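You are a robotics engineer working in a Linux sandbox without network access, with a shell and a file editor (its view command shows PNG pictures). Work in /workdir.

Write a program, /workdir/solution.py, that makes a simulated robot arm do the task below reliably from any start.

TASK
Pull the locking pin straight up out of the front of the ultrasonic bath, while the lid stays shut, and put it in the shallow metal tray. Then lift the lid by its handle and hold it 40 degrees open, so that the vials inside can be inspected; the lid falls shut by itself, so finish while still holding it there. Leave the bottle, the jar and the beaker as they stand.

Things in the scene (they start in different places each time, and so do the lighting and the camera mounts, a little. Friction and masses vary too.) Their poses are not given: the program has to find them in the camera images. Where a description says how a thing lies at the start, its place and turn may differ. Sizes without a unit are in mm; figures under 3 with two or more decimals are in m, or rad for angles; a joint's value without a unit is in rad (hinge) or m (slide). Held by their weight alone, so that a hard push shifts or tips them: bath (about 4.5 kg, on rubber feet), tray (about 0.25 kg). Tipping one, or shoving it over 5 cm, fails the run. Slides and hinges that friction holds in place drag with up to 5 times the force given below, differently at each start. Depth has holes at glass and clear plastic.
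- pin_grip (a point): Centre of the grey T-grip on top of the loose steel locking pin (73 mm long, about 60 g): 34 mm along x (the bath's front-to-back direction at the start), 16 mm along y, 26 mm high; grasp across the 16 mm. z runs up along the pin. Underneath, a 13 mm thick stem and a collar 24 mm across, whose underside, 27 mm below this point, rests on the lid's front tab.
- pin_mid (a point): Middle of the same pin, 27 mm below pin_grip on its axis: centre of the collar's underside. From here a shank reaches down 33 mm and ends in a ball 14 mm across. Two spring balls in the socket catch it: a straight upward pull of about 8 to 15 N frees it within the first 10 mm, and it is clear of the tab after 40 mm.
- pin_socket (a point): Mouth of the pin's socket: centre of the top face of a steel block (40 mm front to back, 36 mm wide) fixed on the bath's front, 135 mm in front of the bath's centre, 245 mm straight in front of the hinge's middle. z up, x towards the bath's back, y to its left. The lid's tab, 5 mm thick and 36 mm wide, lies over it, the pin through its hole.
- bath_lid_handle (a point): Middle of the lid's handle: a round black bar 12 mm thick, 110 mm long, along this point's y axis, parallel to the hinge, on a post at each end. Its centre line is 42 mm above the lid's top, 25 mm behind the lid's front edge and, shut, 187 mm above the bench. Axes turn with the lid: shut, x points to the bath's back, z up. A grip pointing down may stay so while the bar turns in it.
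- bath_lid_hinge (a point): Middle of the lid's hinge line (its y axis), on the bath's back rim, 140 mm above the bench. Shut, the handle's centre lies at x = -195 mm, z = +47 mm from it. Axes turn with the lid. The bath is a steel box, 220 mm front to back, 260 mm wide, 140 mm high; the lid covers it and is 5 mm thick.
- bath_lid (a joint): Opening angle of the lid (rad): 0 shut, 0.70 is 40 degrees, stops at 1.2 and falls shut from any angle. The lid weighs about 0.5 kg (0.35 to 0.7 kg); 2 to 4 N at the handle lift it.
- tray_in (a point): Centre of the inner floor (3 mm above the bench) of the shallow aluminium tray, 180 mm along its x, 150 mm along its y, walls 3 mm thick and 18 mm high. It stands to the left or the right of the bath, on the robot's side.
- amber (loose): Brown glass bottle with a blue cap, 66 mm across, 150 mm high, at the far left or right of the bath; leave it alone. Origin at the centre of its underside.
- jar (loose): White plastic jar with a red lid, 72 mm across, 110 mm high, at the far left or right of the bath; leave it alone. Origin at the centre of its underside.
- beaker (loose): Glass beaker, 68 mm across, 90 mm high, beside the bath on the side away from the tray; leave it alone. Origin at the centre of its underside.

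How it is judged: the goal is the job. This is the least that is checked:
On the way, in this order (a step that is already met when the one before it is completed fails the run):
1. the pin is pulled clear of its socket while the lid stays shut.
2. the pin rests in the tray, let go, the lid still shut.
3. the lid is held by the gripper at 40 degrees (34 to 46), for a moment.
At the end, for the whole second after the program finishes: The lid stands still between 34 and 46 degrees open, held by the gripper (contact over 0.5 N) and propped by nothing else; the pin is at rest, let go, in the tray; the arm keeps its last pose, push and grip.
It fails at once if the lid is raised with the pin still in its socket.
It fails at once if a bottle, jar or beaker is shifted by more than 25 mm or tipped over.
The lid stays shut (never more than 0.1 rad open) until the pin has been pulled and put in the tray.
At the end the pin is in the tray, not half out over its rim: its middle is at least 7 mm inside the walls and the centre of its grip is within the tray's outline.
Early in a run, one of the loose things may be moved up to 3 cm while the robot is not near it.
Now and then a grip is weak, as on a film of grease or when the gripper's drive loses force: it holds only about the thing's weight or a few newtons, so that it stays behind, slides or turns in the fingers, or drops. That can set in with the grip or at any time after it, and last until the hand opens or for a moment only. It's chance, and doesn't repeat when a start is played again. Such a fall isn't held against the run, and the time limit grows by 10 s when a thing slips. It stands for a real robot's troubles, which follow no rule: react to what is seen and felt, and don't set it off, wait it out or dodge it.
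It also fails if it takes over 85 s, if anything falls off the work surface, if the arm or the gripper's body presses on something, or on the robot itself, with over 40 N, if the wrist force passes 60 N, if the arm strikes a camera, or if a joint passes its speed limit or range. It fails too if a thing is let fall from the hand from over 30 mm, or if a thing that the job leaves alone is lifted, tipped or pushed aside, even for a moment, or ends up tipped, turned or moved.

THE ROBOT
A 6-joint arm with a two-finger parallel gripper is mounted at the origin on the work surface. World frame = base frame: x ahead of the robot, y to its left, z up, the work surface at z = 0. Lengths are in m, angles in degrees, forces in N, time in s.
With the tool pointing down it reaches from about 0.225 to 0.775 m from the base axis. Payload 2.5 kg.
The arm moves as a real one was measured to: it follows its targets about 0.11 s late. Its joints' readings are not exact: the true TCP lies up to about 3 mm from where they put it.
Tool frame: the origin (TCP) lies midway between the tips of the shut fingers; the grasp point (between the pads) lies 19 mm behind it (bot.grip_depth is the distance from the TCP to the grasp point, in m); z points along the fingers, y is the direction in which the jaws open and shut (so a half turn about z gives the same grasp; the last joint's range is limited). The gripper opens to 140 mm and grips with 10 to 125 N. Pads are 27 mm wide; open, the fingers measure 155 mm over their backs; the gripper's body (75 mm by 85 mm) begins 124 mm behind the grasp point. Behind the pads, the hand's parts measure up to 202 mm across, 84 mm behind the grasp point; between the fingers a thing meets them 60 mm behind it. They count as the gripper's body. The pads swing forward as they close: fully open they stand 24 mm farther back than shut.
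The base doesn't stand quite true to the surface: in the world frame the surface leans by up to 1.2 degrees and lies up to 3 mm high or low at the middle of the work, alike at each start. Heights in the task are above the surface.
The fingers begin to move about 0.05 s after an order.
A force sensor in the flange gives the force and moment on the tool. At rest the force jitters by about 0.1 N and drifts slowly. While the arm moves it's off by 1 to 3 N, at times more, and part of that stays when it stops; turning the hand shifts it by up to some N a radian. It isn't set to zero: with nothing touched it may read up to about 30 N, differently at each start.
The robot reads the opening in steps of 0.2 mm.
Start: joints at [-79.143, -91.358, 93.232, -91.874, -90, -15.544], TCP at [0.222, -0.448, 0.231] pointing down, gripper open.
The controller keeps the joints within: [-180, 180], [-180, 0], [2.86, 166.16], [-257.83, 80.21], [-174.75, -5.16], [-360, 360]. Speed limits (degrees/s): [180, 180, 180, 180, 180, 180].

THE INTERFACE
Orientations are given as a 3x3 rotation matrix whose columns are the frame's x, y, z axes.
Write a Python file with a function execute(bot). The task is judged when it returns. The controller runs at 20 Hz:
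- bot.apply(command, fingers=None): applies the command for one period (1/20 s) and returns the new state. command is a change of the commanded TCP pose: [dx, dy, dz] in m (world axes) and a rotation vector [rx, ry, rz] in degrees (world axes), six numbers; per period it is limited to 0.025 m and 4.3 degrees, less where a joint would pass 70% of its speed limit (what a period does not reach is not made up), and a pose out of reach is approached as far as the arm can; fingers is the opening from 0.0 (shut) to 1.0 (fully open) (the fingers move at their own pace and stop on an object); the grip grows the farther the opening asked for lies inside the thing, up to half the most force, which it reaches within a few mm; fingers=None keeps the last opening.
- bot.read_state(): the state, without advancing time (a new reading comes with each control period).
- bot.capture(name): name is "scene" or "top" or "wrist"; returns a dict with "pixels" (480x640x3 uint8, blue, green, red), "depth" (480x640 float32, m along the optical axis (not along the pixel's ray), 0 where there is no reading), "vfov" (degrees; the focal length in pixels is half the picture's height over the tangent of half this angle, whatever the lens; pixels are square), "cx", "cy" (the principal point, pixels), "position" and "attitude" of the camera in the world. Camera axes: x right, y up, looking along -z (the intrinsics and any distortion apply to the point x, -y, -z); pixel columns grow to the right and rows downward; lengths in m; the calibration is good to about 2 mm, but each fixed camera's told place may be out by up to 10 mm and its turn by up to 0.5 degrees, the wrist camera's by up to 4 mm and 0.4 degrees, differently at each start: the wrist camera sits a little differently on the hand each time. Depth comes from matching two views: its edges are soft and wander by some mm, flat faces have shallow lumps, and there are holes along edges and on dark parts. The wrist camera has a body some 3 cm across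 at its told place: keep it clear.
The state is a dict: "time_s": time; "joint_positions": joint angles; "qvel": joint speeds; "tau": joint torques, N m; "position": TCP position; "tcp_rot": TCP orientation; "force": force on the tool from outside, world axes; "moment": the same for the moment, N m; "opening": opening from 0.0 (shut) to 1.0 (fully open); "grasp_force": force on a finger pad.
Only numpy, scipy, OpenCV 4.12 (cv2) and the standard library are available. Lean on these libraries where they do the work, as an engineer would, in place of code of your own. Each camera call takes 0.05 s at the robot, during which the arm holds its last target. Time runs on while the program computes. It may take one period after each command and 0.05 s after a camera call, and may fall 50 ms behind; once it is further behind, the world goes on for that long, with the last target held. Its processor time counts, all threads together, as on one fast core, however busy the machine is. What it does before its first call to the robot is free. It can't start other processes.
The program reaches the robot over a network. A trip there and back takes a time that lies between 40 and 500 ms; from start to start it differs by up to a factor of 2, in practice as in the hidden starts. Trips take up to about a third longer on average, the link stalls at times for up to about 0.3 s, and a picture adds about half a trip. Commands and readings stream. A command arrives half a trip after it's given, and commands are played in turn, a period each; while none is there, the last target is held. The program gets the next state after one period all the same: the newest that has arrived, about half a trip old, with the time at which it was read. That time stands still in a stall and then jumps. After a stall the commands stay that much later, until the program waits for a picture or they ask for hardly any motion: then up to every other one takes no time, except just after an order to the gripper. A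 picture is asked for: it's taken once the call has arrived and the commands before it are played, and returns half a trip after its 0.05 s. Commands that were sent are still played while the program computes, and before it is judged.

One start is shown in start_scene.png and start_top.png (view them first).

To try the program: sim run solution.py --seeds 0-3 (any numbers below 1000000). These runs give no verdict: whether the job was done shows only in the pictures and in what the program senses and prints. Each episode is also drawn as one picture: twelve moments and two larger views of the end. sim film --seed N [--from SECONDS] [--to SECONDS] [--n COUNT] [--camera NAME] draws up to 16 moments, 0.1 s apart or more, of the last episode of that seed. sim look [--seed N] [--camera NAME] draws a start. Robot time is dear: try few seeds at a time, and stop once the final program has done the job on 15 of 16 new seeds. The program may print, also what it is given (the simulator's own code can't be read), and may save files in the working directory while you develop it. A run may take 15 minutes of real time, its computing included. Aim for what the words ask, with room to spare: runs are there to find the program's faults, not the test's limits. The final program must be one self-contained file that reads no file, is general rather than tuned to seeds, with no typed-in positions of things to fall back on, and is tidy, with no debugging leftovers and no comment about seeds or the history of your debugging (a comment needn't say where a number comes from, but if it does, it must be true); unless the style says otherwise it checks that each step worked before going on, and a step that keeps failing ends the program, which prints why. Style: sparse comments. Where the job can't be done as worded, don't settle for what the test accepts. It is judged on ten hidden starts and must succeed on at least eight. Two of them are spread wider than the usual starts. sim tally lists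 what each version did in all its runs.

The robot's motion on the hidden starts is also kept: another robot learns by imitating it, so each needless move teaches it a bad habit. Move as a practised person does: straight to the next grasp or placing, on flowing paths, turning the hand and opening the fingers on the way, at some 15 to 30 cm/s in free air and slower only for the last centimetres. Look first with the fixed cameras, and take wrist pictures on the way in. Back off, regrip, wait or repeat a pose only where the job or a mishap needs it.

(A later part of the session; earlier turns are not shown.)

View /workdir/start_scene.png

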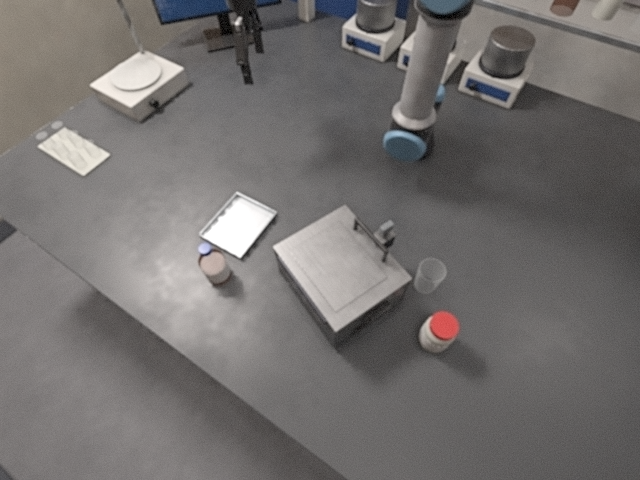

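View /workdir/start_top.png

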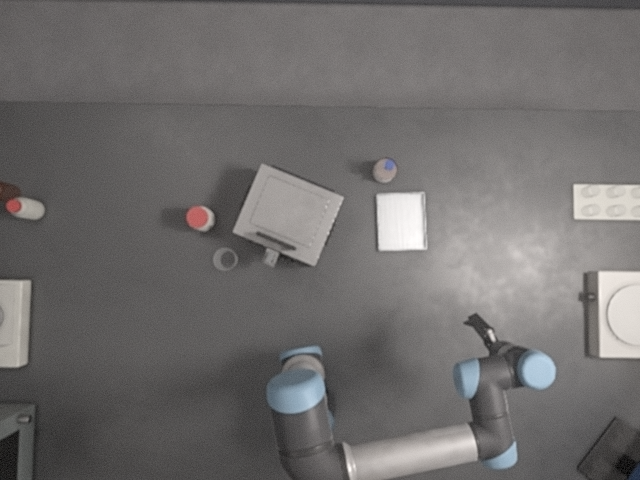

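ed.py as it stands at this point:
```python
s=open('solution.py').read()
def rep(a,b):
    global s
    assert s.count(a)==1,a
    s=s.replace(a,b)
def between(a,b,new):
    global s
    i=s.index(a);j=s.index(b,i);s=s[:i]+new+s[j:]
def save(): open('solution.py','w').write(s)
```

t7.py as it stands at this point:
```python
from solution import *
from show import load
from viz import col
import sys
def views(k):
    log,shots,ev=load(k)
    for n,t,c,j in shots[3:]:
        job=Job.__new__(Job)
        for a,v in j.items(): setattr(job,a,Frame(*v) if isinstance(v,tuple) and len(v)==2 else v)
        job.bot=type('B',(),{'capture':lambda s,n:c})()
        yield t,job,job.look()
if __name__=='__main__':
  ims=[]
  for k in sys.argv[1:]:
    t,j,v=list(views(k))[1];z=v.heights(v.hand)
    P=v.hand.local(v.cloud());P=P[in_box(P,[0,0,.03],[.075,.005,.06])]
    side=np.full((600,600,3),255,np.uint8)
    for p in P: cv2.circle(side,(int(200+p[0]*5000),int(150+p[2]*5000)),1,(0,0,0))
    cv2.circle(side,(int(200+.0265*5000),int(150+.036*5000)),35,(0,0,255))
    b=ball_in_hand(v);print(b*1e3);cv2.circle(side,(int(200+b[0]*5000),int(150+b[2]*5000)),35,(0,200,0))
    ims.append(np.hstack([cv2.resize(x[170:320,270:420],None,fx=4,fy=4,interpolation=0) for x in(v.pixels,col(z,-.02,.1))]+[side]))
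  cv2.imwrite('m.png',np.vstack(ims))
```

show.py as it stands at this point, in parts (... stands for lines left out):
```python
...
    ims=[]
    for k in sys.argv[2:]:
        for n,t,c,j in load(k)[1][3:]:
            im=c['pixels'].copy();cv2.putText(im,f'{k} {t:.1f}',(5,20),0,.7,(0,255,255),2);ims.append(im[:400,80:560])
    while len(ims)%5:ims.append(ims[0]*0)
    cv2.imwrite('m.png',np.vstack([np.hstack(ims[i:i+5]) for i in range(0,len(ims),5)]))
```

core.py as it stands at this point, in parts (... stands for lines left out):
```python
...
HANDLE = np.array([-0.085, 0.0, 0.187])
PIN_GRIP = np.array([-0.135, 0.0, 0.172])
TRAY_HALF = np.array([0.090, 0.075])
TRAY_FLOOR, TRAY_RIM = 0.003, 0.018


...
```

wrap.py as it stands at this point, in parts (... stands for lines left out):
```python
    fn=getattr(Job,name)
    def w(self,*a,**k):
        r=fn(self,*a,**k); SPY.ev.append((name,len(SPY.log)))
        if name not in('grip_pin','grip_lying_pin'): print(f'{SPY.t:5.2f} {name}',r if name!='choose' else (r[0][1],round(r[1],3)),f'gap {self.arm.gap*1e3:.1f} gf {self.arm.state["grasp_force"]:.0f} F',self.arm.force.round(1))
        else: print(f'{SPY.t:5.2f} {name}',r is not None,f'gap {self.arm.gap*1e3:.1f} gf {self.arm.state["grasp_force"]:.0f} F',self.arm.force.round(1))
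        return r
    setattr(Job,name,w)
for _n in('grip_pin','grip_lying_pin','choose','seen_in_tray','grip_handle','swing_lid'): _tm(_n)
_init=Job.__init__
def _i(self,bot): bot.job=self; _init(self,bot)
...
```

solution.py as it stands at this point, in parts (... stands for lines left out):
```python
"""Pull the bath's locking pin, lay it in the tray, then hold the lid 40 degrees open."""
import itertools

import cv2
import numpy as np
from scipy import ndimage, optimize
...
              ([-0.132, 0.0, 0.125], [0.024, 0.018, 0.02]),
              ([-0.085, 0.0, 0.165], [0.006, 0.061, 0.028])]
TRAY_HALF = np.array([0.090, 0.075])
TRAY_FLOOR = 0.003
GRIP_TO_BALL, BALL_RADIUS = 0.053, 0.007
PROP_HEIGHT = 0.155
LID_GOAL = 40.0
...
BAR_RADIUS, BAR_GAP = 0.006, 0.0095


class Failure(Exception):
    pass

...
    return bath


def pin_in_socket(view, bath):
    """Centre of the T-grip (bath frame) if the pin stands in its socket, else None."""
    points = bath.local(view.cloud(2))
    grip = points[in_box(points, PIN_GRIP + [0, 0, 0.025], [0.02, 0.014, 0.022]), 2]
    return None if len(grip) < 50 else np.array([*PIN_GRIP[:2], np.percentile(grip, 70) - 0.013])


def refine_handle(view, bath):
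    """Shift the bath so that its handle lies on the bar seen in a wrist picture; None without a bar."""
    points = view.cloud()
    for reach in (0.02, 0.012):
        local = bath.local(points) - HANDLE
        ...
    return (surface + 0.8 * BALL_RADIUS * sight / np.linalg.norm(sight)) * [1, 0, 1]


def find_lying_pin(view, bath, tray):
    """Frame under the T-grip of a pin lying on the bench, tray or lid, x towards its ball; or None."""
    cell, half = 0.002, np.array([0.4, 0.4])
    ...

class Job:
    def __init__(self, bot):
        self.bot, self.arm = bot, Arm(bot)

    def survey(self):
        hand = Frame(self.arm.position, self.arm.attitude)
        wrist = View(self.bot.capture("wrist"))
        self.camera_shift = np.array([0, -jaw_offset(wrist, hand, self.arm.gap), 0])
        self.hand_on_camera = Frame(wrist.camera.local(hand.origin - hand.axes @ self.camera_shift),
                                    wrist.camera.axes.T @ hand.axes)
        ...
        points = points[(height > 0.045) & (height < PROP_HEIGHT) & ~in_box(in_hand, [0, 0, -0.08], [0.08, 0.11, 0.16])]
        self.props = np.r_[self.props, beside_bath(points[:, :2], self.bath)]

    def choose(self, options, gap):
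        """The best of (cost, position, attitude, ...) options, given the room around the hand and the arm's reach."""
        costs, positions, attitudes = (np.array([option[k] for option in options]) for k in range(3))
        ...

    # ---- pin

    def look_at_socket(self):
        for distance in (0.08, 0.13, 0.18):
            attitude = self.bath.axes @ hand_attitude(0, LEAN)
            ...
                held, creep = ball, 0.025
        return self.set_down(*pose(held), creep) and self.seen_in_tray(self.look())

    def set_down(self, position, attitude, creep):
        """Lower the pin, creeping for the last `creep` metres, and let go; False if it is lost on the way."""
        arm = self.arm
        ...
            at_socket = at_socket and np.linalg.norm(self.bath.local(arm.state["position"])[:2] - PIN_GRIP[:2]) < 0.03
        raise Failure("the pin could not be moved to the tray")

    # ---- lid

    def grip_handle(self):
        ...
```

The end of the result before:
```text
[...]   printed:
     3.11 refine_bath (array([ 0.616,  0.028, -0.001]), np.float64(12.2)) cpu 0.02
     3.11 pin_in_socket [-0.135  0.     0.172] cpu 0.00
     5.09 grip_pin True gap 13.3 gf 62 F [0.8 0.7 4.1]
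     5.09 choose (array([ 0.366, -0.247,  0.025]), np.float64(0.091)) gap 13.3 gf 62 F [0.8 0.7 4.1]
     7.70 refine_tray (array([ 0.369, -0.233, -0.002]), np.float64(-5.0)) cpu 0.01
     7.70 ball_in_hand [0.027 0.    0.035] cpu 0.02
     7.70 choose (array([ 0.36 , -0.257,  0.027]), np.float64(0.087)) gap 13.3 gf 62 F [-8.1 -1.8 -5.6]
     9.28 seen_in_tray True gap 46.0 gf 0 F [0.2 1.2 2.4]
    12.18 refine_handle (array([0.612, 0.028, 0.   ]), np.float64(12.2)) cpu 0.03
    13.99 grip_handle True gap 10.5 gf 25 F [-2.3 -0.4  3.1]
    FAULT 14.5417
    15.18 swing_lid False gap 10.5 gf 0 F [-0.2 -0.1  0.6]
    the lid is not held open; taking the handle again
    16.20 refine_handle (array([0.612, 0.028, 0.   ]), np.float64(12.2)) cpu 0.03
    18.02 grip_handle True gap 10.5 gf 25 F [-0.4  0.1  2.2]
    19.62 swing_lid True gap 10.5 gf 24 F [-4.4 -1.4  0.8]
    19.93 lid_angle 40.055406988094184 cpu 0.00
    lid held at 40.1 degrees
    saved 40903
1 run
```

```bash
cd /workdir; sed -i 's/ims.append(im\[:400,80:560\])/ims.append(cv2.resize(im,None,fx=.75,fy=.75,interpolation=cv2.INTER_AREA))/' show.py; python3 show.py im 40976 42339 39846; python3 show.py log 40903 14.3 15.5; python3 show.py log 42339 9.5 12
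```

View /workdir/m.png

```text
14.34 [1.2 0.2 4. ] None [528.1   9.2 169.9] [0. 0. 0.] 10.5 25
14.40 [1.4 0.3 4.5] None [528.6   9.3 172.3] [ 0.3 -0.3  0.7] 10.5 25
14.45 [1.7 0.4 4.9] None [529.3   9.4 175. ] [-0.4 -0.1 -0.3] 10.5 25
14.50 [1.9 0.4 5.3] None [530.2   9.6 178.3] [-0.4 -0.6 -0.3] 10.5 25
14.54 [2.2 0.5 5.6] None [531.    9.8 181.4] [-1.1 -0.6  0.2] 10.5 25
14.59 [2.5 0.5 5.8] 60.0 [532.3  10.  185.7] [-1.4 -0.1 -0.7] 10.5 25
14.62 [2.8 0.6 6. ] None [533.3  10.2 188.8] [-1.5 -0.2  0.5] 10.5 25
14.69 [3.1 0.7 6.1] None [535.7  10.7 195.5] [-2.8 -1.5  1.1] 10.5 25
14.74 [3.3 0.7 6.1] None [538.1  11.2 201.1] [0.7 1.3 5.1] 16.4 0
14.79 [3.6 0.8 6. ] None [540.5  11.7 206.9] [-0.7 -0.1  3.7] 28.6 0
14.85 [3.8 0.8 5.9] 9.5 [544.   12.4 214.1] [0.5 0.7 6. ] 43.2 0
14.90 [3.9 0.8 5.7] None [547.1  13.1 220.2] [ 0.5 -0.1  4.5] 55.8 0
14.94 [4.  0.9 5.5] None [549.8  13.6 225.2] [-0.   0.5  4.8] 59.8 0
14.99 [4.  0.9 5.2] None [553.2  14.4 231.3] [0.7 0.9 5.4] 54.1 0
15.05 [4.  0.9 4.8] None [557.5  15.3 238.2] [0.1 1.  5.6] 39.7 0
15.10 [4.  0.8 4.5] None [561.4  16.1 243.9] [0.3 1.2 4.5] 27.2 0
15.14 [3.8 0.8 4.1] None [564.6  16.8 248.5] [0.7 0.8 4.8] 16.8 0
15.18 [3.6 0.8 3.7] None [567.3  17.4 252. ] [0.5 0.8 5.6] 10.5 0
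15.24 [0. 0. 0.] 46.0 [572.6  18.5 258.7] [0.  0.9 5.9] 9.5 0
15.26 [0. 0. 0.] None [574.   18.8 260.3] [0.3 1.2 5.1] 9.5 0
15.26 [0. 0. 0.] None [574.   18.8 260.3] [0.3 1.2 5.1] 9.5 0
15.39 [0. 0. 0.] None [583.4  20.8 270.6] [1.6 0.6 5.3] 15.4 0
15.44 [0. 0. 0.] None [584.8  21.1 272.2] [1.1 0.9 5.4] 27.7 0
15.48 [0. 0. 0.] None [585.3  21.2 272.6] [0.8 1.1 5.3] 38.2 0
9.54 [ -0.1   0.1 -13.6] None [ 292.7 -227.8  187.4] [0. 0. 0.] 55.9 0
9.59 [  0.    0.  -12.9] None [ 291.4 -227.4  176.8] [-1.  -0.1  0.1] 55.9 0
9.64 [  0.    0.  -11.2] None [ 290.6 -227.2  164.7] [-0.8  1.1 -1. ] 55.9 0
9.69 [ 0.   0.  -9.5] None [ 290.2 -227.   152. ] [-0.5 -0.6 -0.3] 55.9 0
9.74 [ 0.   0.  -7.8] None [ 289.9 -226.8  139.4] [ 0.1 -0.5 -1.2] 55.9 0
9.79 [ 0.  0. -6.] None [ 289.7 -226.7  127.8] [-0.5  0.5 -1.9] 55.9 0
9.84 [ 0.   0.  -4.3] None [ 289.6 -226.5  117.7] [-0.2 -0.2 -2.3] 55.9 0
9.89 [ 0.   0.  -2.6] None [ 289.6 -226.4  109.3] [ 0.3 -0.4 -1.7] 55.9 0
9.93 [ 0.   0.  -0.9] None [ 289.5 -226.4  103.5] [-0.8 -0.4 -0.8] 55.9 0
9.99 [ 0.   0.  -0.9] None [ 289.5 -226.3   97.4] [-0.   0.2 -2.6] 55.9 0
10.04 [ 0.   0.  -2.6] None [ 289.5 -226.3   94.1] [-0.2  1.  -2.2] 55.9 0
10.09 [ 0.1  0.  -4.3] None [ 289.5 -226.3   92.1] [-0.1  0.4 -1.7] 55.9 0
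10.14 [ 0.1  0.  -6. ] None [ 289.6 -226.4   90.5] [-0.6  0.2 -0.5] 55.9 0
10.18 [ 0.1  0.  -7.6] None [ 289.7 -226.5   88.6] [ 0.  -0.  -0.5] 55.9 0
10.24 [ 0.1  0.  -7.9] None [ 289.8 -226.6   84.4] [ 0.6 -0.9 -0.5] 55.9 0
10.29 [ 0.1  0.  -7.9] None [ 289.9 -226.7   79.1] [ 0.3 -0.7  0. ] 55.9 0
10.33 [ 0.1  0.  -7.9] None [ 290.  -226.7   73.6] [-0.6 -0.6 -0.6] 55.9 0
10.39 [ 0.1  0.  -7.9] None [ 290.1 -226.6   65. ] [ 0.   0.9 -1.5] 55.9 0
10.44 [ 0.1  0.  -7. ] None [ 290.1 -226.5   57.2] [-1.5 -0.2 -1.3] 55.9 0
10.49 [ 0.1  0.  -5.2] None [ 290.2 -226.5   49.4] [-1.1 -0.  -0.2] 55.9 0
10.54 [ 0.   0.  -3.5] None [ 290.3 -226.4   41.7] [ 0.3  0.4 -0.8] 55.9 0
10.59 [ 0.  0. -3.] None [ 290.3 -226.2   34.7] [-0.2  0.2 -2.1] 55.9 0
10.64 [ 0.  0. -3.] None [ 290.3 -226.1   29. ] [-0.5 -0.  -2.4] 55.9 0
10.69 [ 0.  0. -3.] None [ 290.3 -226.    24.6] [-0.  -0.2 -1.8] 55.9 0
10.74 [ 0.  0. -3.] None [ 290.4 -226.    21. ] [ 0.4  0.1 -1.7] 55.9 0
10.79 [ 0.  0. -3.] None [ 290.5 -226.1   17.8] [-0.4  0.6 -1.2] 55.9 0
10.84 [ 0.  0. -3.] None [ 290.5 -226.1   14.7] [-0.2  0.5 -1.2] 55.9 0
10.89 [ 0.   0.  -2.5] None [ 290.6 -226.1   11.7] [-0.1  0.2 -1.5] 55.9 0
10.94 [ 0.   0.  -0.9] None [ 290.6 -226.1    8.8] [ 0.   0.1 -1.2] 55.9 0
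10.99 [0. 0. 0.] None [ 290.6 -226.1    5.9] [ 0.4 -0.1 -1.4] 55.9 0
11.04 [0. 0. 0.] None [ 290.6 -226.     3.5] [-0.2 -0.3 -1.6] 55.9 0
11.08 [0. 0. 0.] None [ 290.6 -226.     2.3] [ 0.4  0.5 -2.2] 55.9 0
11.08 [0. 0. 0.] None [ 290.6 -226.     2.3] [ 0.4  0.5 -2.2] 55.9 0
11.19 [0. 0. 0.] None [ 290.7 -226.     1.3] [ 0.1  0.5 -1.1] 55.9 0
11.24 [0. 0. 0.] 0.0 [ 290.7 -226.     1.2] [ 0.  -0.  -1.2] 55.9 0
11.29 [0. 0. 0.] None [ 290.7 -226.     1.2] [-0.1  0.2 -1.1] 55.9 0
11.33 [0. 0. 0.] None [ 290.7 -226.     1.1] [ 0.1  0.1 -1.6] 50.1 0
11.39 [0. 0. 0.] None [ 290.7 -226.     1.2] [-0.5 -0.4 -1.1] 35.7 0
11.44 [0. 0. 0.] None [ 291.  -226.5    1.5] [ 0.6 -0.2  4.6] 30.5 61
11.49 [0. 0. 0.] None [ 291.  -226.5    1.5] [ 0.3 -0.   5.3] 30.5 61
11.54 [0. 0. 0.] None [ 291.  -226.5    1.5] [0.2 0.  5.1] 30.5 61
11.58 [-0.  -0.   0.9] None [ 291.  -226.5    1.5] [-0.   0.4  5. ] 30.5 61
11.63 [-0.  -0.   2.6] None [ 291.  -226.5    1.5] [0.2 0.2 5. ] 30.5 61
11.69 [-0.1 -0.   4.4] None [ 290.9 -226.3    1.7] [-0.1  0.2 -2.2] 30.5 61
11.74 [-0.1 -0.   6.1] None [ 290.6 -226.     2.5] [-0.2  0.9 -3.6] 30.5 61
11.79 [-0.1 -0.   7.7] None [ 290.5 -225.8    4.8] [-0.5 -0.1 -3.3] 30.5 61
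11.84 [-0.1 -0.   8. ] None [ 290.4 -225.8    8.8] [ 0.1  0.7 -4. ] 30.5 61
11.89 [-0.1 -0.   8.8] None [ 290.4 -225.9   14.3] [ 0.6  0.6 -3.4] 30.5 61
11.94 [-0.  -0.  10.5] None [ 290.4 -226.    21.2] [ 0.3  0.8 -2.7] 30.5 61
11.99 [-0.  -0.  12.3] None [ 290.4 -226.1   29. ] [ 0.2  0.6 -3.4] 30.5 61
```

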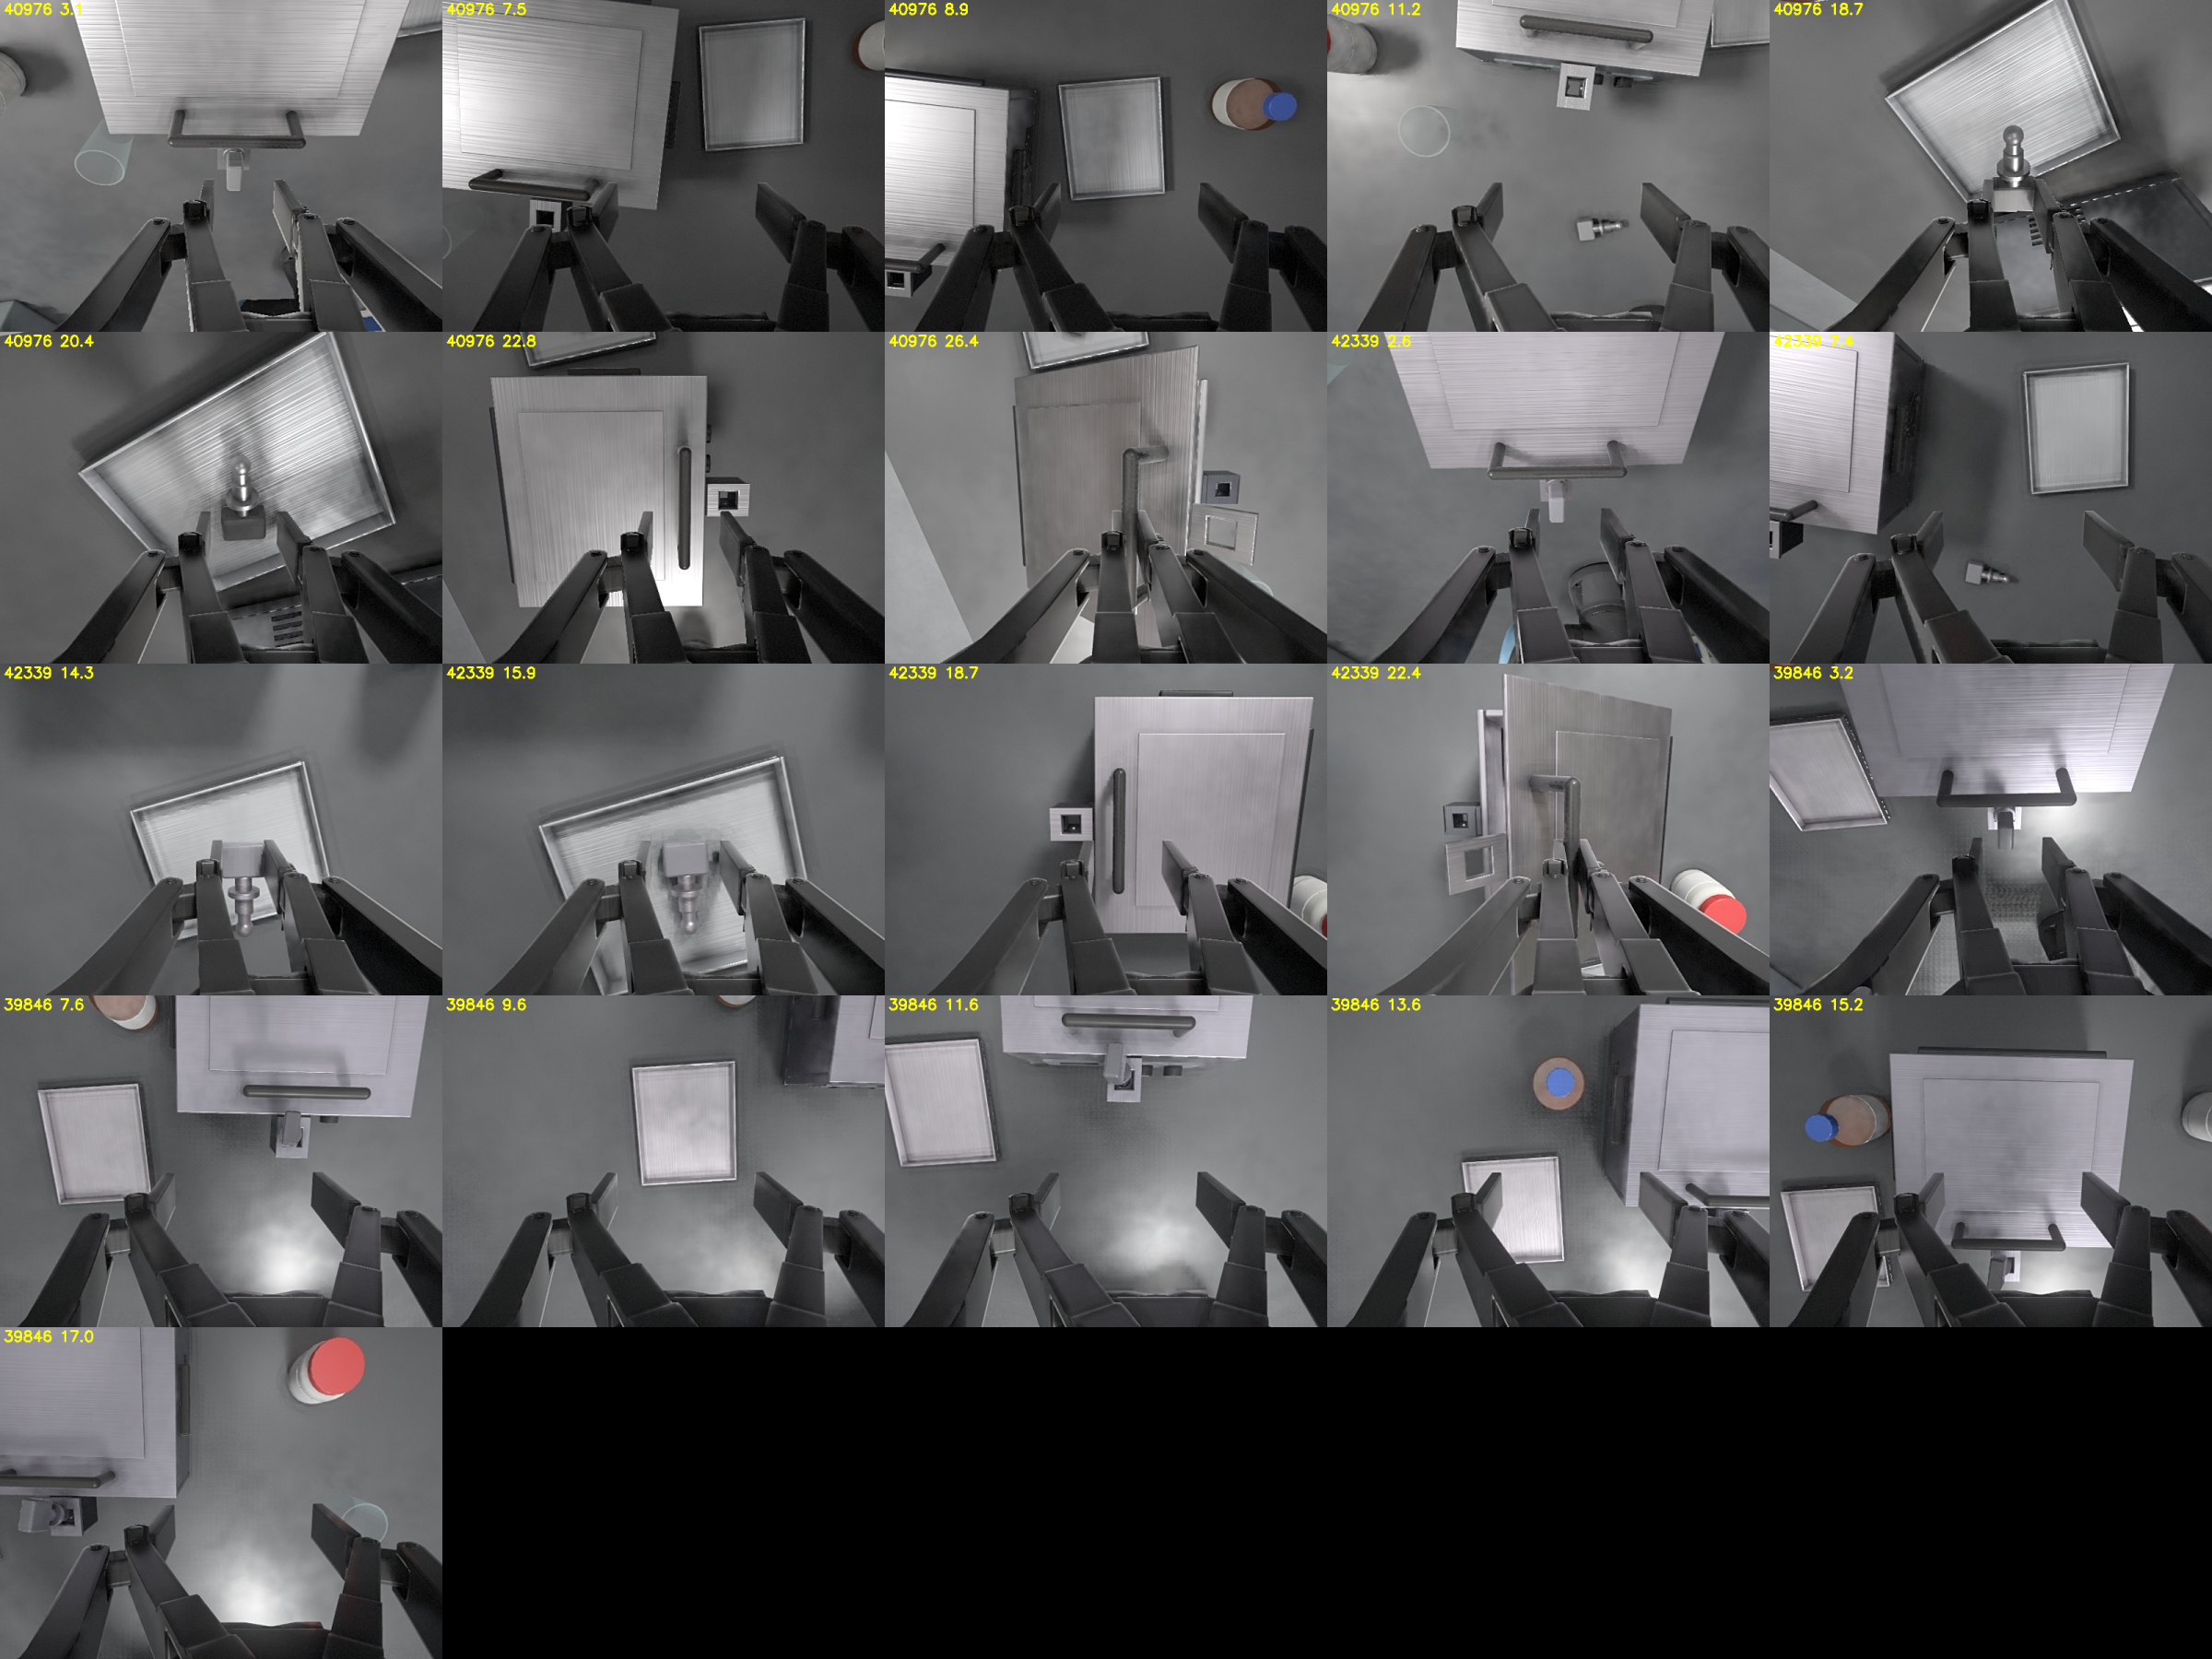

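```bash
cd /workdir; python3 - <<'E'
from ed import *
between("def pin_in_socket","def refine_handle",'''def pin_in_socket(view, bath):
    """Height of the T-grip's centre and the gap that clears it if the pin stands in its socket, else None."""
    points = bath.local(view.cloud(2, without_edges=True))
    grip = points[in_box(points, PIN_GRIP + [0, 0, 0.026], [0.032, 0.035, 0.022])]
    if len(grip) < 30:
        return None
    return np.percentile(grip[:, 2], 70) - 0.013, 2 * np.percentile(np.abs(grip[:, 1]), 98) + 0.024


''')
between("    def choose(self","    def route",'''    def choose(self, options, gap, mind_tray=False):
        """The best of (cost, position, attitude) options, given the room around the hand and the arm's reach."""
        costs, positions, attitudes = map(np.array, zip(*options))
        centres, radii = hand_spheres(gap)
        centres = positions[:, None] + np.einsum("nij,kj->nki", attitudes, centres)
        local = self.bath.local(centres)
        room = [np.linalg.norm(np.maximum(np.abs(local - middle) - half, 0), axis=-1) for middle, half in BATH_BOXES]
        if len(self.props):
            room.append(np.maximum(cKDTree(self.props).query(centres[..., :2])[0], local[..., 2] - PROP_HEIGHT))
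        if mind_tray:
            from_wall = np.abs((np.abs(self.tray.local(centres)[..., :2]) - TRAY_HALF).max(axis=-1))
            room.append(np.maximum(from_wall, local[..., 2] - TRAY_RIM) + 0.004)
        room = (np.min(room, axis=0) - radii).min(axis=1)
        elbow = joint_angles(positions, attitudes)[:, 2]
        costs = (costs + 100 * np.maximum(0.03 - room, 0) + 500 * np.maximum(0.008 - room, 0)
                 + 0.2 * np.maximum(np.abs(elbow - 85) - 57, 0))
        best = costs.argmin()
        return Choice(costs[best], room[best], positions[best], attitudes[best], gap)

''')
rep("import itertools\n","import itertools\nfrom collections import namedtuple\n")
rep('''class Failure(Exception):''','''Choice = namedtuple("Choice", "cost room position attitude gap")


class Failure(Exception):''')
rep("TRAY_FLOOR = 0.003","TRAY_FLOOR, TRAY_RIM = 0.003, 0.018")
rep("GRIP_TO_BALL, BALL_RADIUS = 0.053, 0.007","GRIP_TO_BALL, GRIP_TO_MIDDLE, BALL_RADIUS = 0.053, 0.0235, 0.007")
between("    def look_at_socket","    def set_down",'''    def pin_attitude(self):
        """Attitude for taking the pin, leaning less where the arm would be stretched."""
        top = self.bath.world(PIN_GRIP + 0.09 * UP)
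        for self.lean in np.linspace(LEAN, 0, 4):
            attitude = self.bath.axes @ hand_attitude(0, self.lean)
            if joint_angles(top[None], attitude[None])[0, 2] > 38:
                break
        return attitude

    def look_at_socket(self):
        for distance in (0.08, 0.10, 0.12):
            attitude = self.pin_attitude()
            self.travel(self.bath.world(PIN_GRIP) - distance * attitude[:, 2], attitude, RELEASE_GAP)
            view = self.look()
            bath = refine_bath(view, self.bath)
            if bath is not None:
                self.bath = bath
                return pin_in_socket(view, bath)
        raise Failure("the wrist camera does not show the lid's edges")

    def move_standing_pin(self, height, gap):
        """Draw the pin from its socket and lay it in the tray; True if it is then seen there."""
        arm = self.arm
        attitude = self.bath.axes @ hand_attitude(0, self.lean)
        grip = np.r_[PIN_GRIP[:2], height]
        position = self.bath.world(grip) + PIN_DEPTH * attitude[:, 2]
        if not (self.reach(position, attitude, gap) and arm.grip(0.0, (0.010, 0.04))):
            return False
        arm.relax(attitude[:, 1])
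        ball = Frame(position, attitude).local(self.bath.world(grip - GRIP_TO_BALL * UP))
        pull = [(arm.position + rise * self.bath.axes[:, 2], attitude, speed)
                for rise, speed in ((0.012, 0.04), (0.052, 0.12), (0.095, FAST))]
        view = self.carry(pull, self.laying_pose(ball))
        if view is None:
            return False
        seen, creep = ball_in_hand(view), 0.015
        if seen is None:
            ball, creep = [0, 0, -PIN_DEPTH] - GRIP_TO_BALL * UP @ arm.attitude, 0.035
        elif np.linalg.norm(seen - ball) > 0.005:
            ball, creep = seen, 0.025
        return self.set_down(self.laying_pose(ball), creep)

    def move_fallen_pin(self, pin):
        """Pick up the pin from where it lies and set it in the tray; True if it is then seen there."""
        arm = self.arm
        grasp = self.fallen_grasp(pin)
        self.travel(grasp.position - 0.09 * grasp.attitude[:, 2], grasp.attitude, grasp.gap)
        pin = find_lying_pin(self.look(), self.bath, self.tray) or pin
        _, _, position, attitude, gap = self.fallen_grasp(pin)
        if not (self.reach(position, attitude, gap) and arm.grip(0.0, (0.008, gap - 0.004))):
            return False
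        held = Frame(Frame(position, attitude).local(pin.world([GRIP_TO_MIDDLE, 0, 0])), attitude.T @ pin.axes)
        clear = position - 0.05 * attitude[:, 2]
        lift = [(clear, attitude, APPROACH), (np.r_[clear[:2], max(TRAVEL_HEIGHT, clear[2] + 0.03)], attitude, FAST)]
        return self.carry(lift, self.setting_pose(held)) is not None and self.set_down(self.setting_pose(held), 0.025)

    def fallen_grasp(self, pin):
        """Take a lying pin across its T-grip or end to end, whichever there is room for."""
        choices = []
        for penalty, yaws, middle, gap in ((0, (0, 180), 0, 0.056), (1.5, (90, 270), GRIP_TO_MIDDLE, 0.095)):
            options = []
            for yaw, lean in itertools.product(yaws, (0, -20, 20, -35, 35)):
                attitude = pin.axes @ hand_attitude(yaw, lean)
                position = pin.world([middle, 0, 0.005 + 0.0135 * abs(np.sin(np.radians(lean)))])
                options.append((penalty + abs(lean) / 30 + turn_between(attitude, self.arm.attitude) / 120,
                                position, attitude))
            choices.append(self.choose(options, gap, mind_tray=True))
        best = min(choices, key=lambda choice: choice.cost)
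        if best.room < -0.006:
            raise Failure("the pin has fallen where the hand cannot reach it")
        return best

    def laying_pose(self, ball):
        """Hand pose that sets the ball on the tray's floor with the pin slanting over the tray's middle."""
        options = []
        for yaw, lean, x, y in itertools.product(range(-90, 91, 15), (20, 30, 40), (0, 0.015), (0, -0.018, 0.018)):
            attitude = self.tray.axes @ hand_attitude(yaw, -lean)
            position = self.tray.world([x, y, TRAY_FLOOR + BALL_RADIUS + 0.001]) - attitude @ ball * [0.55, 0.55, 1]
            position[2] = max(position[2], self.tray.origin[2] + 0.018)
            cost = (turn_between(attitude, self.arm.attitude) / 30 + abs(yaw) / 150
                    + abs(self.lean + lean - 2 * LEAN) / 7 + 20 * np.hypot(x, y))
            options.append((cost, position, attitude))
        return self.choose(options, RELEASE_GAP)

    def setting_pose(self, held):
        """Hand pose that sets a pin, held lying at frame `held` in the hand, flat in the tray's middle."""
        options = []
        for yaw in range(0, 360, 15):
            attitude = self.tray.axes @ rot("z", yaw) @ held.axes.T
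            position = self.tray.world([0, 0, TRAY_FLOOR + 0.003]) - attitude @ held.origin
            options.append((turn_between(attitude, self.arm.attitude) / 60, position, attitude))
        return self.choose(options, self.arm.gap + 0.02)

    def carry(self, lift, goal):
        """Lift the gripped pin and bring it above the goal; returns the view from there, or None if it is lost."""
        arm, start = self.arm, self.arm.position

        def stays_behind():
            return not arm.firm and np.linalg.norm(arm.state["position"] - start) < 0.008

        legs = lift + [(np.r_[goal.position[:2], TRAVEL_HEIGHT], goal.attitude, FAST),
                       (goal.position + 0.085 * UP, goal.attitude, FAST)]
        if not arm.move(legs, stop=lambda: self.pin_lost() or stays_behind() or arm.pushed(40)):
            self.let_go()
            return None
        view = self.look()
        self.tray = refine_tray(view, self.tray) or self.tray
        self.note_props(view)
        return view

    def let_go(self):
        self.arm.open(max(RELEASE_GAP, self.arm.gap + 0.02))

''')
between("    def set_down","    # ---- lid",'''    def set_down(self, goal, creep):
        """Lower the pin, creeping for the last `creep` metres, and let go; True if it is seen in the tray."""
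        arm = self.arm

        def touching():
            return arm.force[2] > 6 and arm.state["position"][2] < goal.position[2] + creep

        arm.zero_force()
        legs = [(goal.position + creep * UP, goal.attitude, APPROACH), (goal.position, goal.attitude, SLOW * 0.015 / creep)]
        arm.move(legs, stop=lambda: self.pin_lost() or touching() or arm.pushed(25))
        if arm.pushed(25) and not touching():
            raise Failure("something is in the way above the tray")
        arm.wait(0.1)
        lost = self.pin_lost()
        self.let_go()
        return not lost and pin_between_fingers(self.look(), self.tray, arm.gap)

    def search_for_pin(self):
        """Look down where the pin was lost, then around; returns where it lies, or None if it is in its socket."""
        spot = self.arm.state["position"]
        side = np.sign(self.bath.local(self.tray.origin)[1])
        front, flank, lid, far_flank = self.bath.world([[-0.26, 0, 0], [-0.05, 0.2 * side, 0], [0, 0, 0], [-0.2, -0.25 * side, 0]])
        for place in (spot, front, 0.7 * self.tray.origin, self.tray.origin, flank, lid, far_flank):
            radius, bearing = np.hypot(*place[:2]), np.degrees(np.arctan2(place[1], place[0]))
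            position = rot("z", bearing) @ [np.clip(radius, 0.3, 0.65), 0, TRAVEL_HEIGHT + 0.03]
            self.travel(position, hand_attitude(bearing, 8), MAX_GAP)
            self.arm.wait(0.2)
            view = self.look()
            if pin_in_socket(view, self.bath):
                return None
            if np.linalg.norm((place - self.tray.origin)[:2]) < 0.25:
                self.tray = refine_tray(view, self.tray) or self.tray
            self.note_props(view)
            pin = find_lying_pin(view, self.bath, self.tray)
            if pin:
                return pin
        raise Failure("the pin was dropped and is nowhere to be seen")

    def move_pin_to_tray(self):
        at_socket = True
        for _ in range(ATTEMPTS + 2):
            standing = at_socket and self.look_at_socket()
            if standing:
                if self.move_standing_pin(*standing):
                    return
                at_socket = in_box(self.bath.local(self.arm.position), PIN_GRIP, [0.06, 0.06, 0.15])
            else:
                pin = self.search_for_pin()
                at_socket = pin is None
                if at_socket:
                    continue
                ends = self.tray.local(pin.world([[0, 0, 0], [GRIP_TO_BALL, 0, 0]]))
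                if in_box(ends, 0, [*(TRAY_HALF - 0.008), 0.02]).all() or self.move_fallen_pin(pin):
                    return
            print("the pin did not get to the tray; looking for it again")
        raise Failure("the pin could not be moved to the tray")

''')
rep('''def find_lying_pin''','''def pin_between_fingers(view, tray, gap):
    """Whether the pin lies on the tray's floor, where the open fingers have just left it."""
    points = view.cloud(without_edges=True)
    points = points[np.abs(view.hand.local(points)[:, 1]) < gap / 2 - 0.005]
    return in_box(tray.local(points), [0, 0, 0.024], [*(TRAY_HALF - 0.012), 0.015]).sum() > 300


def find_lying_pin''')
rep("        self.bot, self.arm = bot, Arm(bot)\n","        self.bot, self.arm, self.lean = bot, Arm(bot), LEAN\n")
rep('''        for self.lean in np.linspace(LEAN, 0, 4):
            attitude = self.bath.axes @ hand_attitude(0, self.lean)
            if joint_angles(top[None], attitude[None])[0, 2] > 38:
                break
        return attitude
''','''        attitude = self.bath.axes @ hand_attitude(0, self.lean)
        while self.lean > 0 and joint_angles(top[None], attitude[None])[0, 2] < 38:
            self.lean -= 10
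            attitude = self.bath.axes @ hand_attitude(0, self.lean)
        return attitude
''')
rep("        self.camera_shift = np","        self.camera_shift = np")
save()
w=open('wrap.py').read()
a=w.index("        if name not in(");b=w.index("        return r\n    setattr")
w=w[:a]+'''        print(f'{SPY.t:5.2f} {name}',r if name!='choose' else (r.position,round(r.room,3),r.attitude[:,2]),f'gap {self.arm.gap*1e3:.1f} gf {self.arm.state["grasp_force"]:.0f} F',self.arm.force.round(1))\n'''+w[b:]
w=w.replace("'grip_pin','grip_lying_pin','choose','seen_in_tray',","'reach','choose','set_down',")
open('wrap.py','w').write(w)
E
cat > t8.py <<'E'
from t7 import *
for k in ('39846','40976','42339'):
  for t,j,v in views(k): print(k,round(t,1),pin_in_socket(v,j.bath),pin_between_fingers(v,j.tray,.046))
E
python3 t8.py
cat > runf.sh <<'E'
(cat solution.py wrap.py fault.py; echo "HOOK=make($1)") > dev_f.py; sim run dev_f.py --seeds $2 | grep -v drawn
E
sh runf.sh "'up',.215" 4; sh runf.sh "'up',.168" 6; sh runf.sh "'up',.245" 7; sh runf.sh "'low',.2" 8
```

```text
39846 3.2 (np.float64(0.1719821453017954), np.float64(0.036953006797504497)) False
39846 7.6 (np.float64(0.18258120065747385), np.float64(0.06441498773187143)) False
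39846 9.6 None False
39846 11.6 (np.float64(0.18195371462501161), np.float64(0.061920317193643534)) False
39846 13.6 None False
39846 15.2 (np.float64(0.18118599417526493), np.float64(0.05673702829518065)) False
39846 17.0 (np.float64(0.1803974701790671), np.float64(0.05526292409920766)) False
40976 3.1 (np.float64(0.17225602371726564), np.float64(0.035406108840969744)) False
40976 7.5 None False
40976 8.9 None False
40976 11.2 None False
40976 18.7 None False
40976 20.4 None True
40976 22.8 None False
40976 26.4 None False
42339 2.6 (np.float64(0.17284521844420966), np.float64(0.041075352914000995)) False
42339 7.4 None False
42339 14.3 None False
42339 15.9 None True
42339 18.7 None False
42339 22.4 None False
seed 4: ran (22.76 s, 0.06 s of it while the program computed)
  peaks (forces smoothed over 0.04 s; joint_speed as a share of its limit): {'wrist_N': 10.59, 'joint_speed': 0.55}
  printed:
     3.23 refine_bath (array([ 0.629,  0.108, -0.002]), np.float64(-4.5)) cpu 0.02
     3.23 pin_in_socket (np.float64(0.17213049459728397), np.float64(0.033788404728625175)) cpu 0.00
     4.83 reach True gap 33.9 gf 0 F [0. 0. 0.]
     5.18 choose (array([0.437, 0.41 , 0.028]), np.float64(0.15), array([ 0.506,  0.006, -0.862])) gap 13.4 gf 62 F [0.5 0.4 2.8]
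    FAULT 5.9333
    the pin did not get to the tray; looking for it again
     7.78 pin_in_socket (np.float64(0.18155584602888147), np.float64(0.06798195015835118)) cpu 0.00
     8.88 refine_bath (array([ 0.628,  0.108, -0.002]), np.float64(-4.4)) cpu 0.02
     8.88 pin_in_socket (np.float64(0.18053720140557922), np.float64(0.06010258530116186)) cpu 0.01
    10.22 reach True gap 60.1 gf 0 F [0. 0. 0.]
    10.66 choose (array([0.437, 0.41 , 0.028]), np.float64(0.149), array([ 0.506,  0.006, -0.862])) gap 13.8 gf 62 F [ 0.1 -0.4  0.6]
    13.37 refine_tray (array([0.482, 0.394, 0.001]), np.float64(-0.0)) cpu 0.01
    13.37 ball_in_hand [ 0.027 -0.     0.034] cpu 0.03
    13.37 choose (array([0.459, 0.394, 0.03 ]), np.float64(0.123), array([ 0.506,  0.006, -0.862])) gap 13.8 gf 62 F [-2.7  0.1 -1.3]
    14.89 set_down True gap 45.3 gf 0 F [ 0.5 -0.7  1.7]
    17.54 refine_handle (array([ 0.627,  0.108, -0.001]), np.float64(-4.4)) cpu 0.04
    18.91 reach True gap 32.0 gf 0 F [0. 0. 0.]
    19.25 grip_handle True gap 10.5 gf 26 F [ 4.5  0.5 -0.7]
    20.86 swing_lid True gap 10.5 gf 24 F [-5.8 -4.3  0.8]
    21.15 lid_angle 40.079807941882976 cpu 0.00
    lid held at 40.1 degrees
    saved 39846
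1 run
seed 6: ran (20.36 s, 0.07 s of it while the program computed)
  peaks (forces smoothed over 0.04 s; joint_speed as a share of its limit): {'wrist_N': 10.24, 'joint_speed': 0.55}
  printed:
     2.65 refine_bath (array([ 0.594, -0.025,  0.002]), np.float64(11.7)) cpu 0.02
     2.65 pin_in_socket (np.float64(0.17289407123610512), np.float64(0.03614337043301801)) cpu 0.00
     4.26 reach True gap 36.2 gf 0 F [0. 0. 0.]
     4.66 choose (array([ 0.403, -0.404,  0.027]), np.float64(0.032), array([ 0.502, -0.082, -0.861])) gap 12.9 gf 62 F [0.5 0.4 3.7]
    FAULT 4.8083
    the pin did not get to the tray; looking for it again
     6.06 refine_bath (array([ 0.593, -0.025,  0.002]), np.float64(11.8)) cpu 0.02
     6.06 pin_in_socket (np.float64(0.17307343076174478), np.float64(0.03747873257752243)) cpu 0.00
     7.45 reach True gap 37.5 gf 0 F [0. 0. 0.]
     7.80 choose (array([ 0.403, -0.404,  0.027]), np.float64(0.032), array([ 0.502, -0.082, -0.861])) gap 12.9 gf 63 F [ 0.7 -0.1  3.7]
    10.70 refine_tray (array([ 0.428, -0.423, -0.003]), np.float64(7.0)) cpu 0.01
    10.70 ball_in_hand [0.027 0.    0.036] cpu 0.02
    10.70 choose (array([ 0.403, -0.403,  0.026]), np.float64(0.032), array([ 0.505, -0.064, -0.861])) gap 12.9 gf 63 F [ 3.9  1.  -4.4]
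    12.22 set_down True gap 45.8 gf 0 F [-0.4  0.3  1. ]
    15.01 refine_handle (array([ 0.592, -0.025,  0.003]), np.float64(11.8)) cpu 0.04
    16.49 reach True gap 32.0 gf 0 F [0. 0. 0.]
    16.85 grip_handle True gap 10.5 gf 24 F [-1.5 -0.1  2.3]
    18.45 swing_lid True gap 10.3 gf 23 F [-2.6 -1.8 -3.1]
    18.75 lid_angle 40.038790659545434 cpu 0.00
    lid held at 40.0 degrees
    saved 43409
1 run
seed 7: ran (29.07 s, 0.98 s of it while the program computed)
  peaks (forces smoothed over 0.04 s; joint_speed as a share of its limit): {'wrist_N': 10.45, 'joint_speed': 0.53}
  printed:
     2.94 refine_bath (array([ 0.645, -0.035,  0.003]), np.float64(-36.4)) cpu 0.02
     2.94 pin_in_socket (np.float64(0.1715824023433353), np.float64(0.03322358097255048)) cpu 0.00
     4.39 reach True gap 33.2 gf 0 F [0. 0. 0.]
     4.73 choose (array([0.444, 0.244, 0.033]), np.float64(0.161), array([ 0.477, -0.165, -0.863])) gap 13.1 gf 63 F [1.1 0.2 4.1]
    FAULT 5.6917
    the pin did not get to the tray; looking for it again
     7.78 pin_in_socket None cpu 0.00
     7.78 refine_tray (array([0.444, 0.232, 0.004]), np.float64(-3.0)) cpu 0.01
     7.78 find_lying_pin (array([0.312, 0.188, 0.003]), np.float64(-12.4)) cpu 0.23
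     7.78 choose (array([0.312, 0.188, 0.008]), np.float64(0.024), array([ 0.008,  0.007, -1.   ])) gap 139.9 gf 0 F [-1.7  0.7 -1.3]
     7.78 choose (array([0.335, 0.182, 0.016]), np.float64(0.007), array([-0.116, -0.554, -0.824])) gap 139.9 gf 0 F [-1.7  0.7 -1.3]
     9.79 find_lying_pin (array([0.316, 0.19 , 0.002]), np.float64(-12.4)) cpu 0.23
     9.79 choose (array([0.316, 0.19 , 0.007]), np.float64(0.02), array([ 0.008,  0.007, -1.   ])) gap 55.9 gf 0 F [ 1.1 -0.1 -0.7]
     9.79 choose (array([0.339, 0.185, 0.012]), np.float64(0.008), array([-0.065, -0.327, -0.943])) gap 55.9 gf 0 F [ 1.1 -0.1 -0.7]
    11.37 reach True gap 55.9 gf 0 F [0. 0. 0.]
    11.93 choose (array([0.421, 0.239, 0.015]), np.float64(0.142), array([ 0.008,  0.007, -1.   ])) gap 30.4 gf 61 F [-0.1  0.6  6.4]
    the pin did not get to the tray; looking for it again
    14.07 pin_in_socket None cpu 0.00
    14.07 refine_tray (array([0.444, 0.234, 0.004]), np.float64(-3.0)) cpu 0.01
    14.07 find_lying_pin (array([0.314, 0.188, 0.003]), np.float64(-12.4)) cpu 0.19
    14.07 choose (array([0.314, 0.188, 0.008]), np.float64(0.022), array([ 0.008,  0.007, -1.   ])) gap 139.9 gf 0 F [-1.9 -1.   0.2]
    14.07 choose (array([0.336, 0.183, 0.015]), np.float64(0.006), array([-0.116, -0.554, -0.824])) gap 139.9 gf 0 F [-1.9 -1.   0.2]
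    15.58 find_lying_pin (array([0.314, 0.19 , 0.002]), np.float64(-12.4)) cpu 0.24
    15.58 choose (array([0.314, 0.19 , 0.007]), np.float64(0.022), array([ 0.008,  0.007, -1.   ])) gap 55.9 gf 0 F [ 1.2  0.2 -2.1]
    15.58 choose (array([0.337, 0.185, 0.015]), np.float64(0.008), array([-0.116, -0.554, -0.824])) gap 55.9 gf 0 F [ 1.2  0.2 -2.1]
    17.20 reach True gap 55.9 gf 0 F [0. 0. 0.]
    17.55 choose (array([0.421, 0.241, 0.015]), np.float64(0.14), array([ 0.008,  0.007, -1.   ])) gap 30.4 gf 61 F [-0.5  0.4  6.8]
    19.79 refine_tray (array([0.446, 0.232, 0.004]), np.float64(-3.0)) cpu 0.00
    19.79 choose (array([0.423, 0.239, 0.014]), np.float64(0.14), array([ 0.008,  0.007, -1.   ])) gap 33.2 gf 13 F [-0.  -0.9 -1.9]
    21.60 set_down True gap 53.1 gf 0 F [0.2 0.6 2.5]
    24.00 refine_handle (array([ 0.644, -0.034,  0.004]), np.float64(-36.4)) cpu 0.03
    25.26 reach True gap 32.0 gf 0 F [0. 0. 0.]
    25.61 grip_handle True gap 10.5 gf 24 F [ 2.4 -1.2  1.1]
    27.21 swing_lid True gap 10.3 gf 23 F [-9.  -3.9  0.7]
    27.51 lid_angle 40.18456573451891 cpu 0.00
    lid held at 40.2 degrees
    saved 39333
1 run
seed 8: ran (19.95 s, 0.05 s of it while the program computed)
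  peaks (forces smoothed over 0.04 s; joint_speed as a share of its limit): {'wrist_N': 9.9, 'joint_speed': 0.54}
  printed:
     2.73 refine_bath (array([0.578, 0.032, 0.003]), np.float64(19.8)) cpu 0.02
     2.73 pin_in_socket (np.float64(0.1721662001693963), np.float64(0.03613160935910485)) cpu 0.00
     4.29 reach True gap 36.2 gf 0 F [0. 0. 0.]
    FAULT 4.5417
     4.64 choose (array([ 0.383, -0.349,  0.028]), np.float64(0.058), array([ 0.501,  0.09 , -0.861])) gap 13.1 gf 62 F [0.2 0.8 4.7]
    the pin did not get to the tray; looking for it again
     5.79 refine_bath (array([0.578, 0.032, 0.003]), np.float64(19.7)) cpu 0.02
     5.79 pin_in_socket (np.float64(0.17195225037094036), np.float64(0.036391520701952264)) cpu 0.00
     7.08 reach True gap 36.4 gf 0 F [0. 0. 0.]
     7.42 choose (array([ 0.383, -0.349,  0.028]), np.float64(0.058), array([ 0.501,  0.09 , -0.861])) gap 13.1 gf 62 F [ 0.5 -0.3  4.8]
    10.28 refine_tray (array([ 0.422, -0.338, -0.001]), np.float64(-5.0)) cpu 0.00
    10.28 ball_in_hand [ 0.029 -0.     0.035] cpu 0.03
    10.28 choose (array([ 0.399, -0.342,  0.027]), np.float64(0.069), array([ 0.501,  0.09 , -0.861])) gap 13.1 gf 62 F [-3.  -2.2  4.5]
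    11.94 set_down True gap 45.8 gf 0 F [-0.7 -0.2  0.3]
    14.84 refine_handle (array([0.577, 0.032, 0.003]), np.float64(19.7)) cpu 0.04
    16.14 reach True gap 32.0 gf 0 F [0. 0. 0.]
    16.49 grip_handle True gap 10.5 gf 24 F [1.9 1.  0.9]
    18.09 swing_lid True gap 10.3 gf 23 F [-1.1 -3.2 -1.7]
    18.39 lid_angle 39.81192222346342 cpu 0.00
    lid held at 39.8 degrees
    saved 42839
1 run
```

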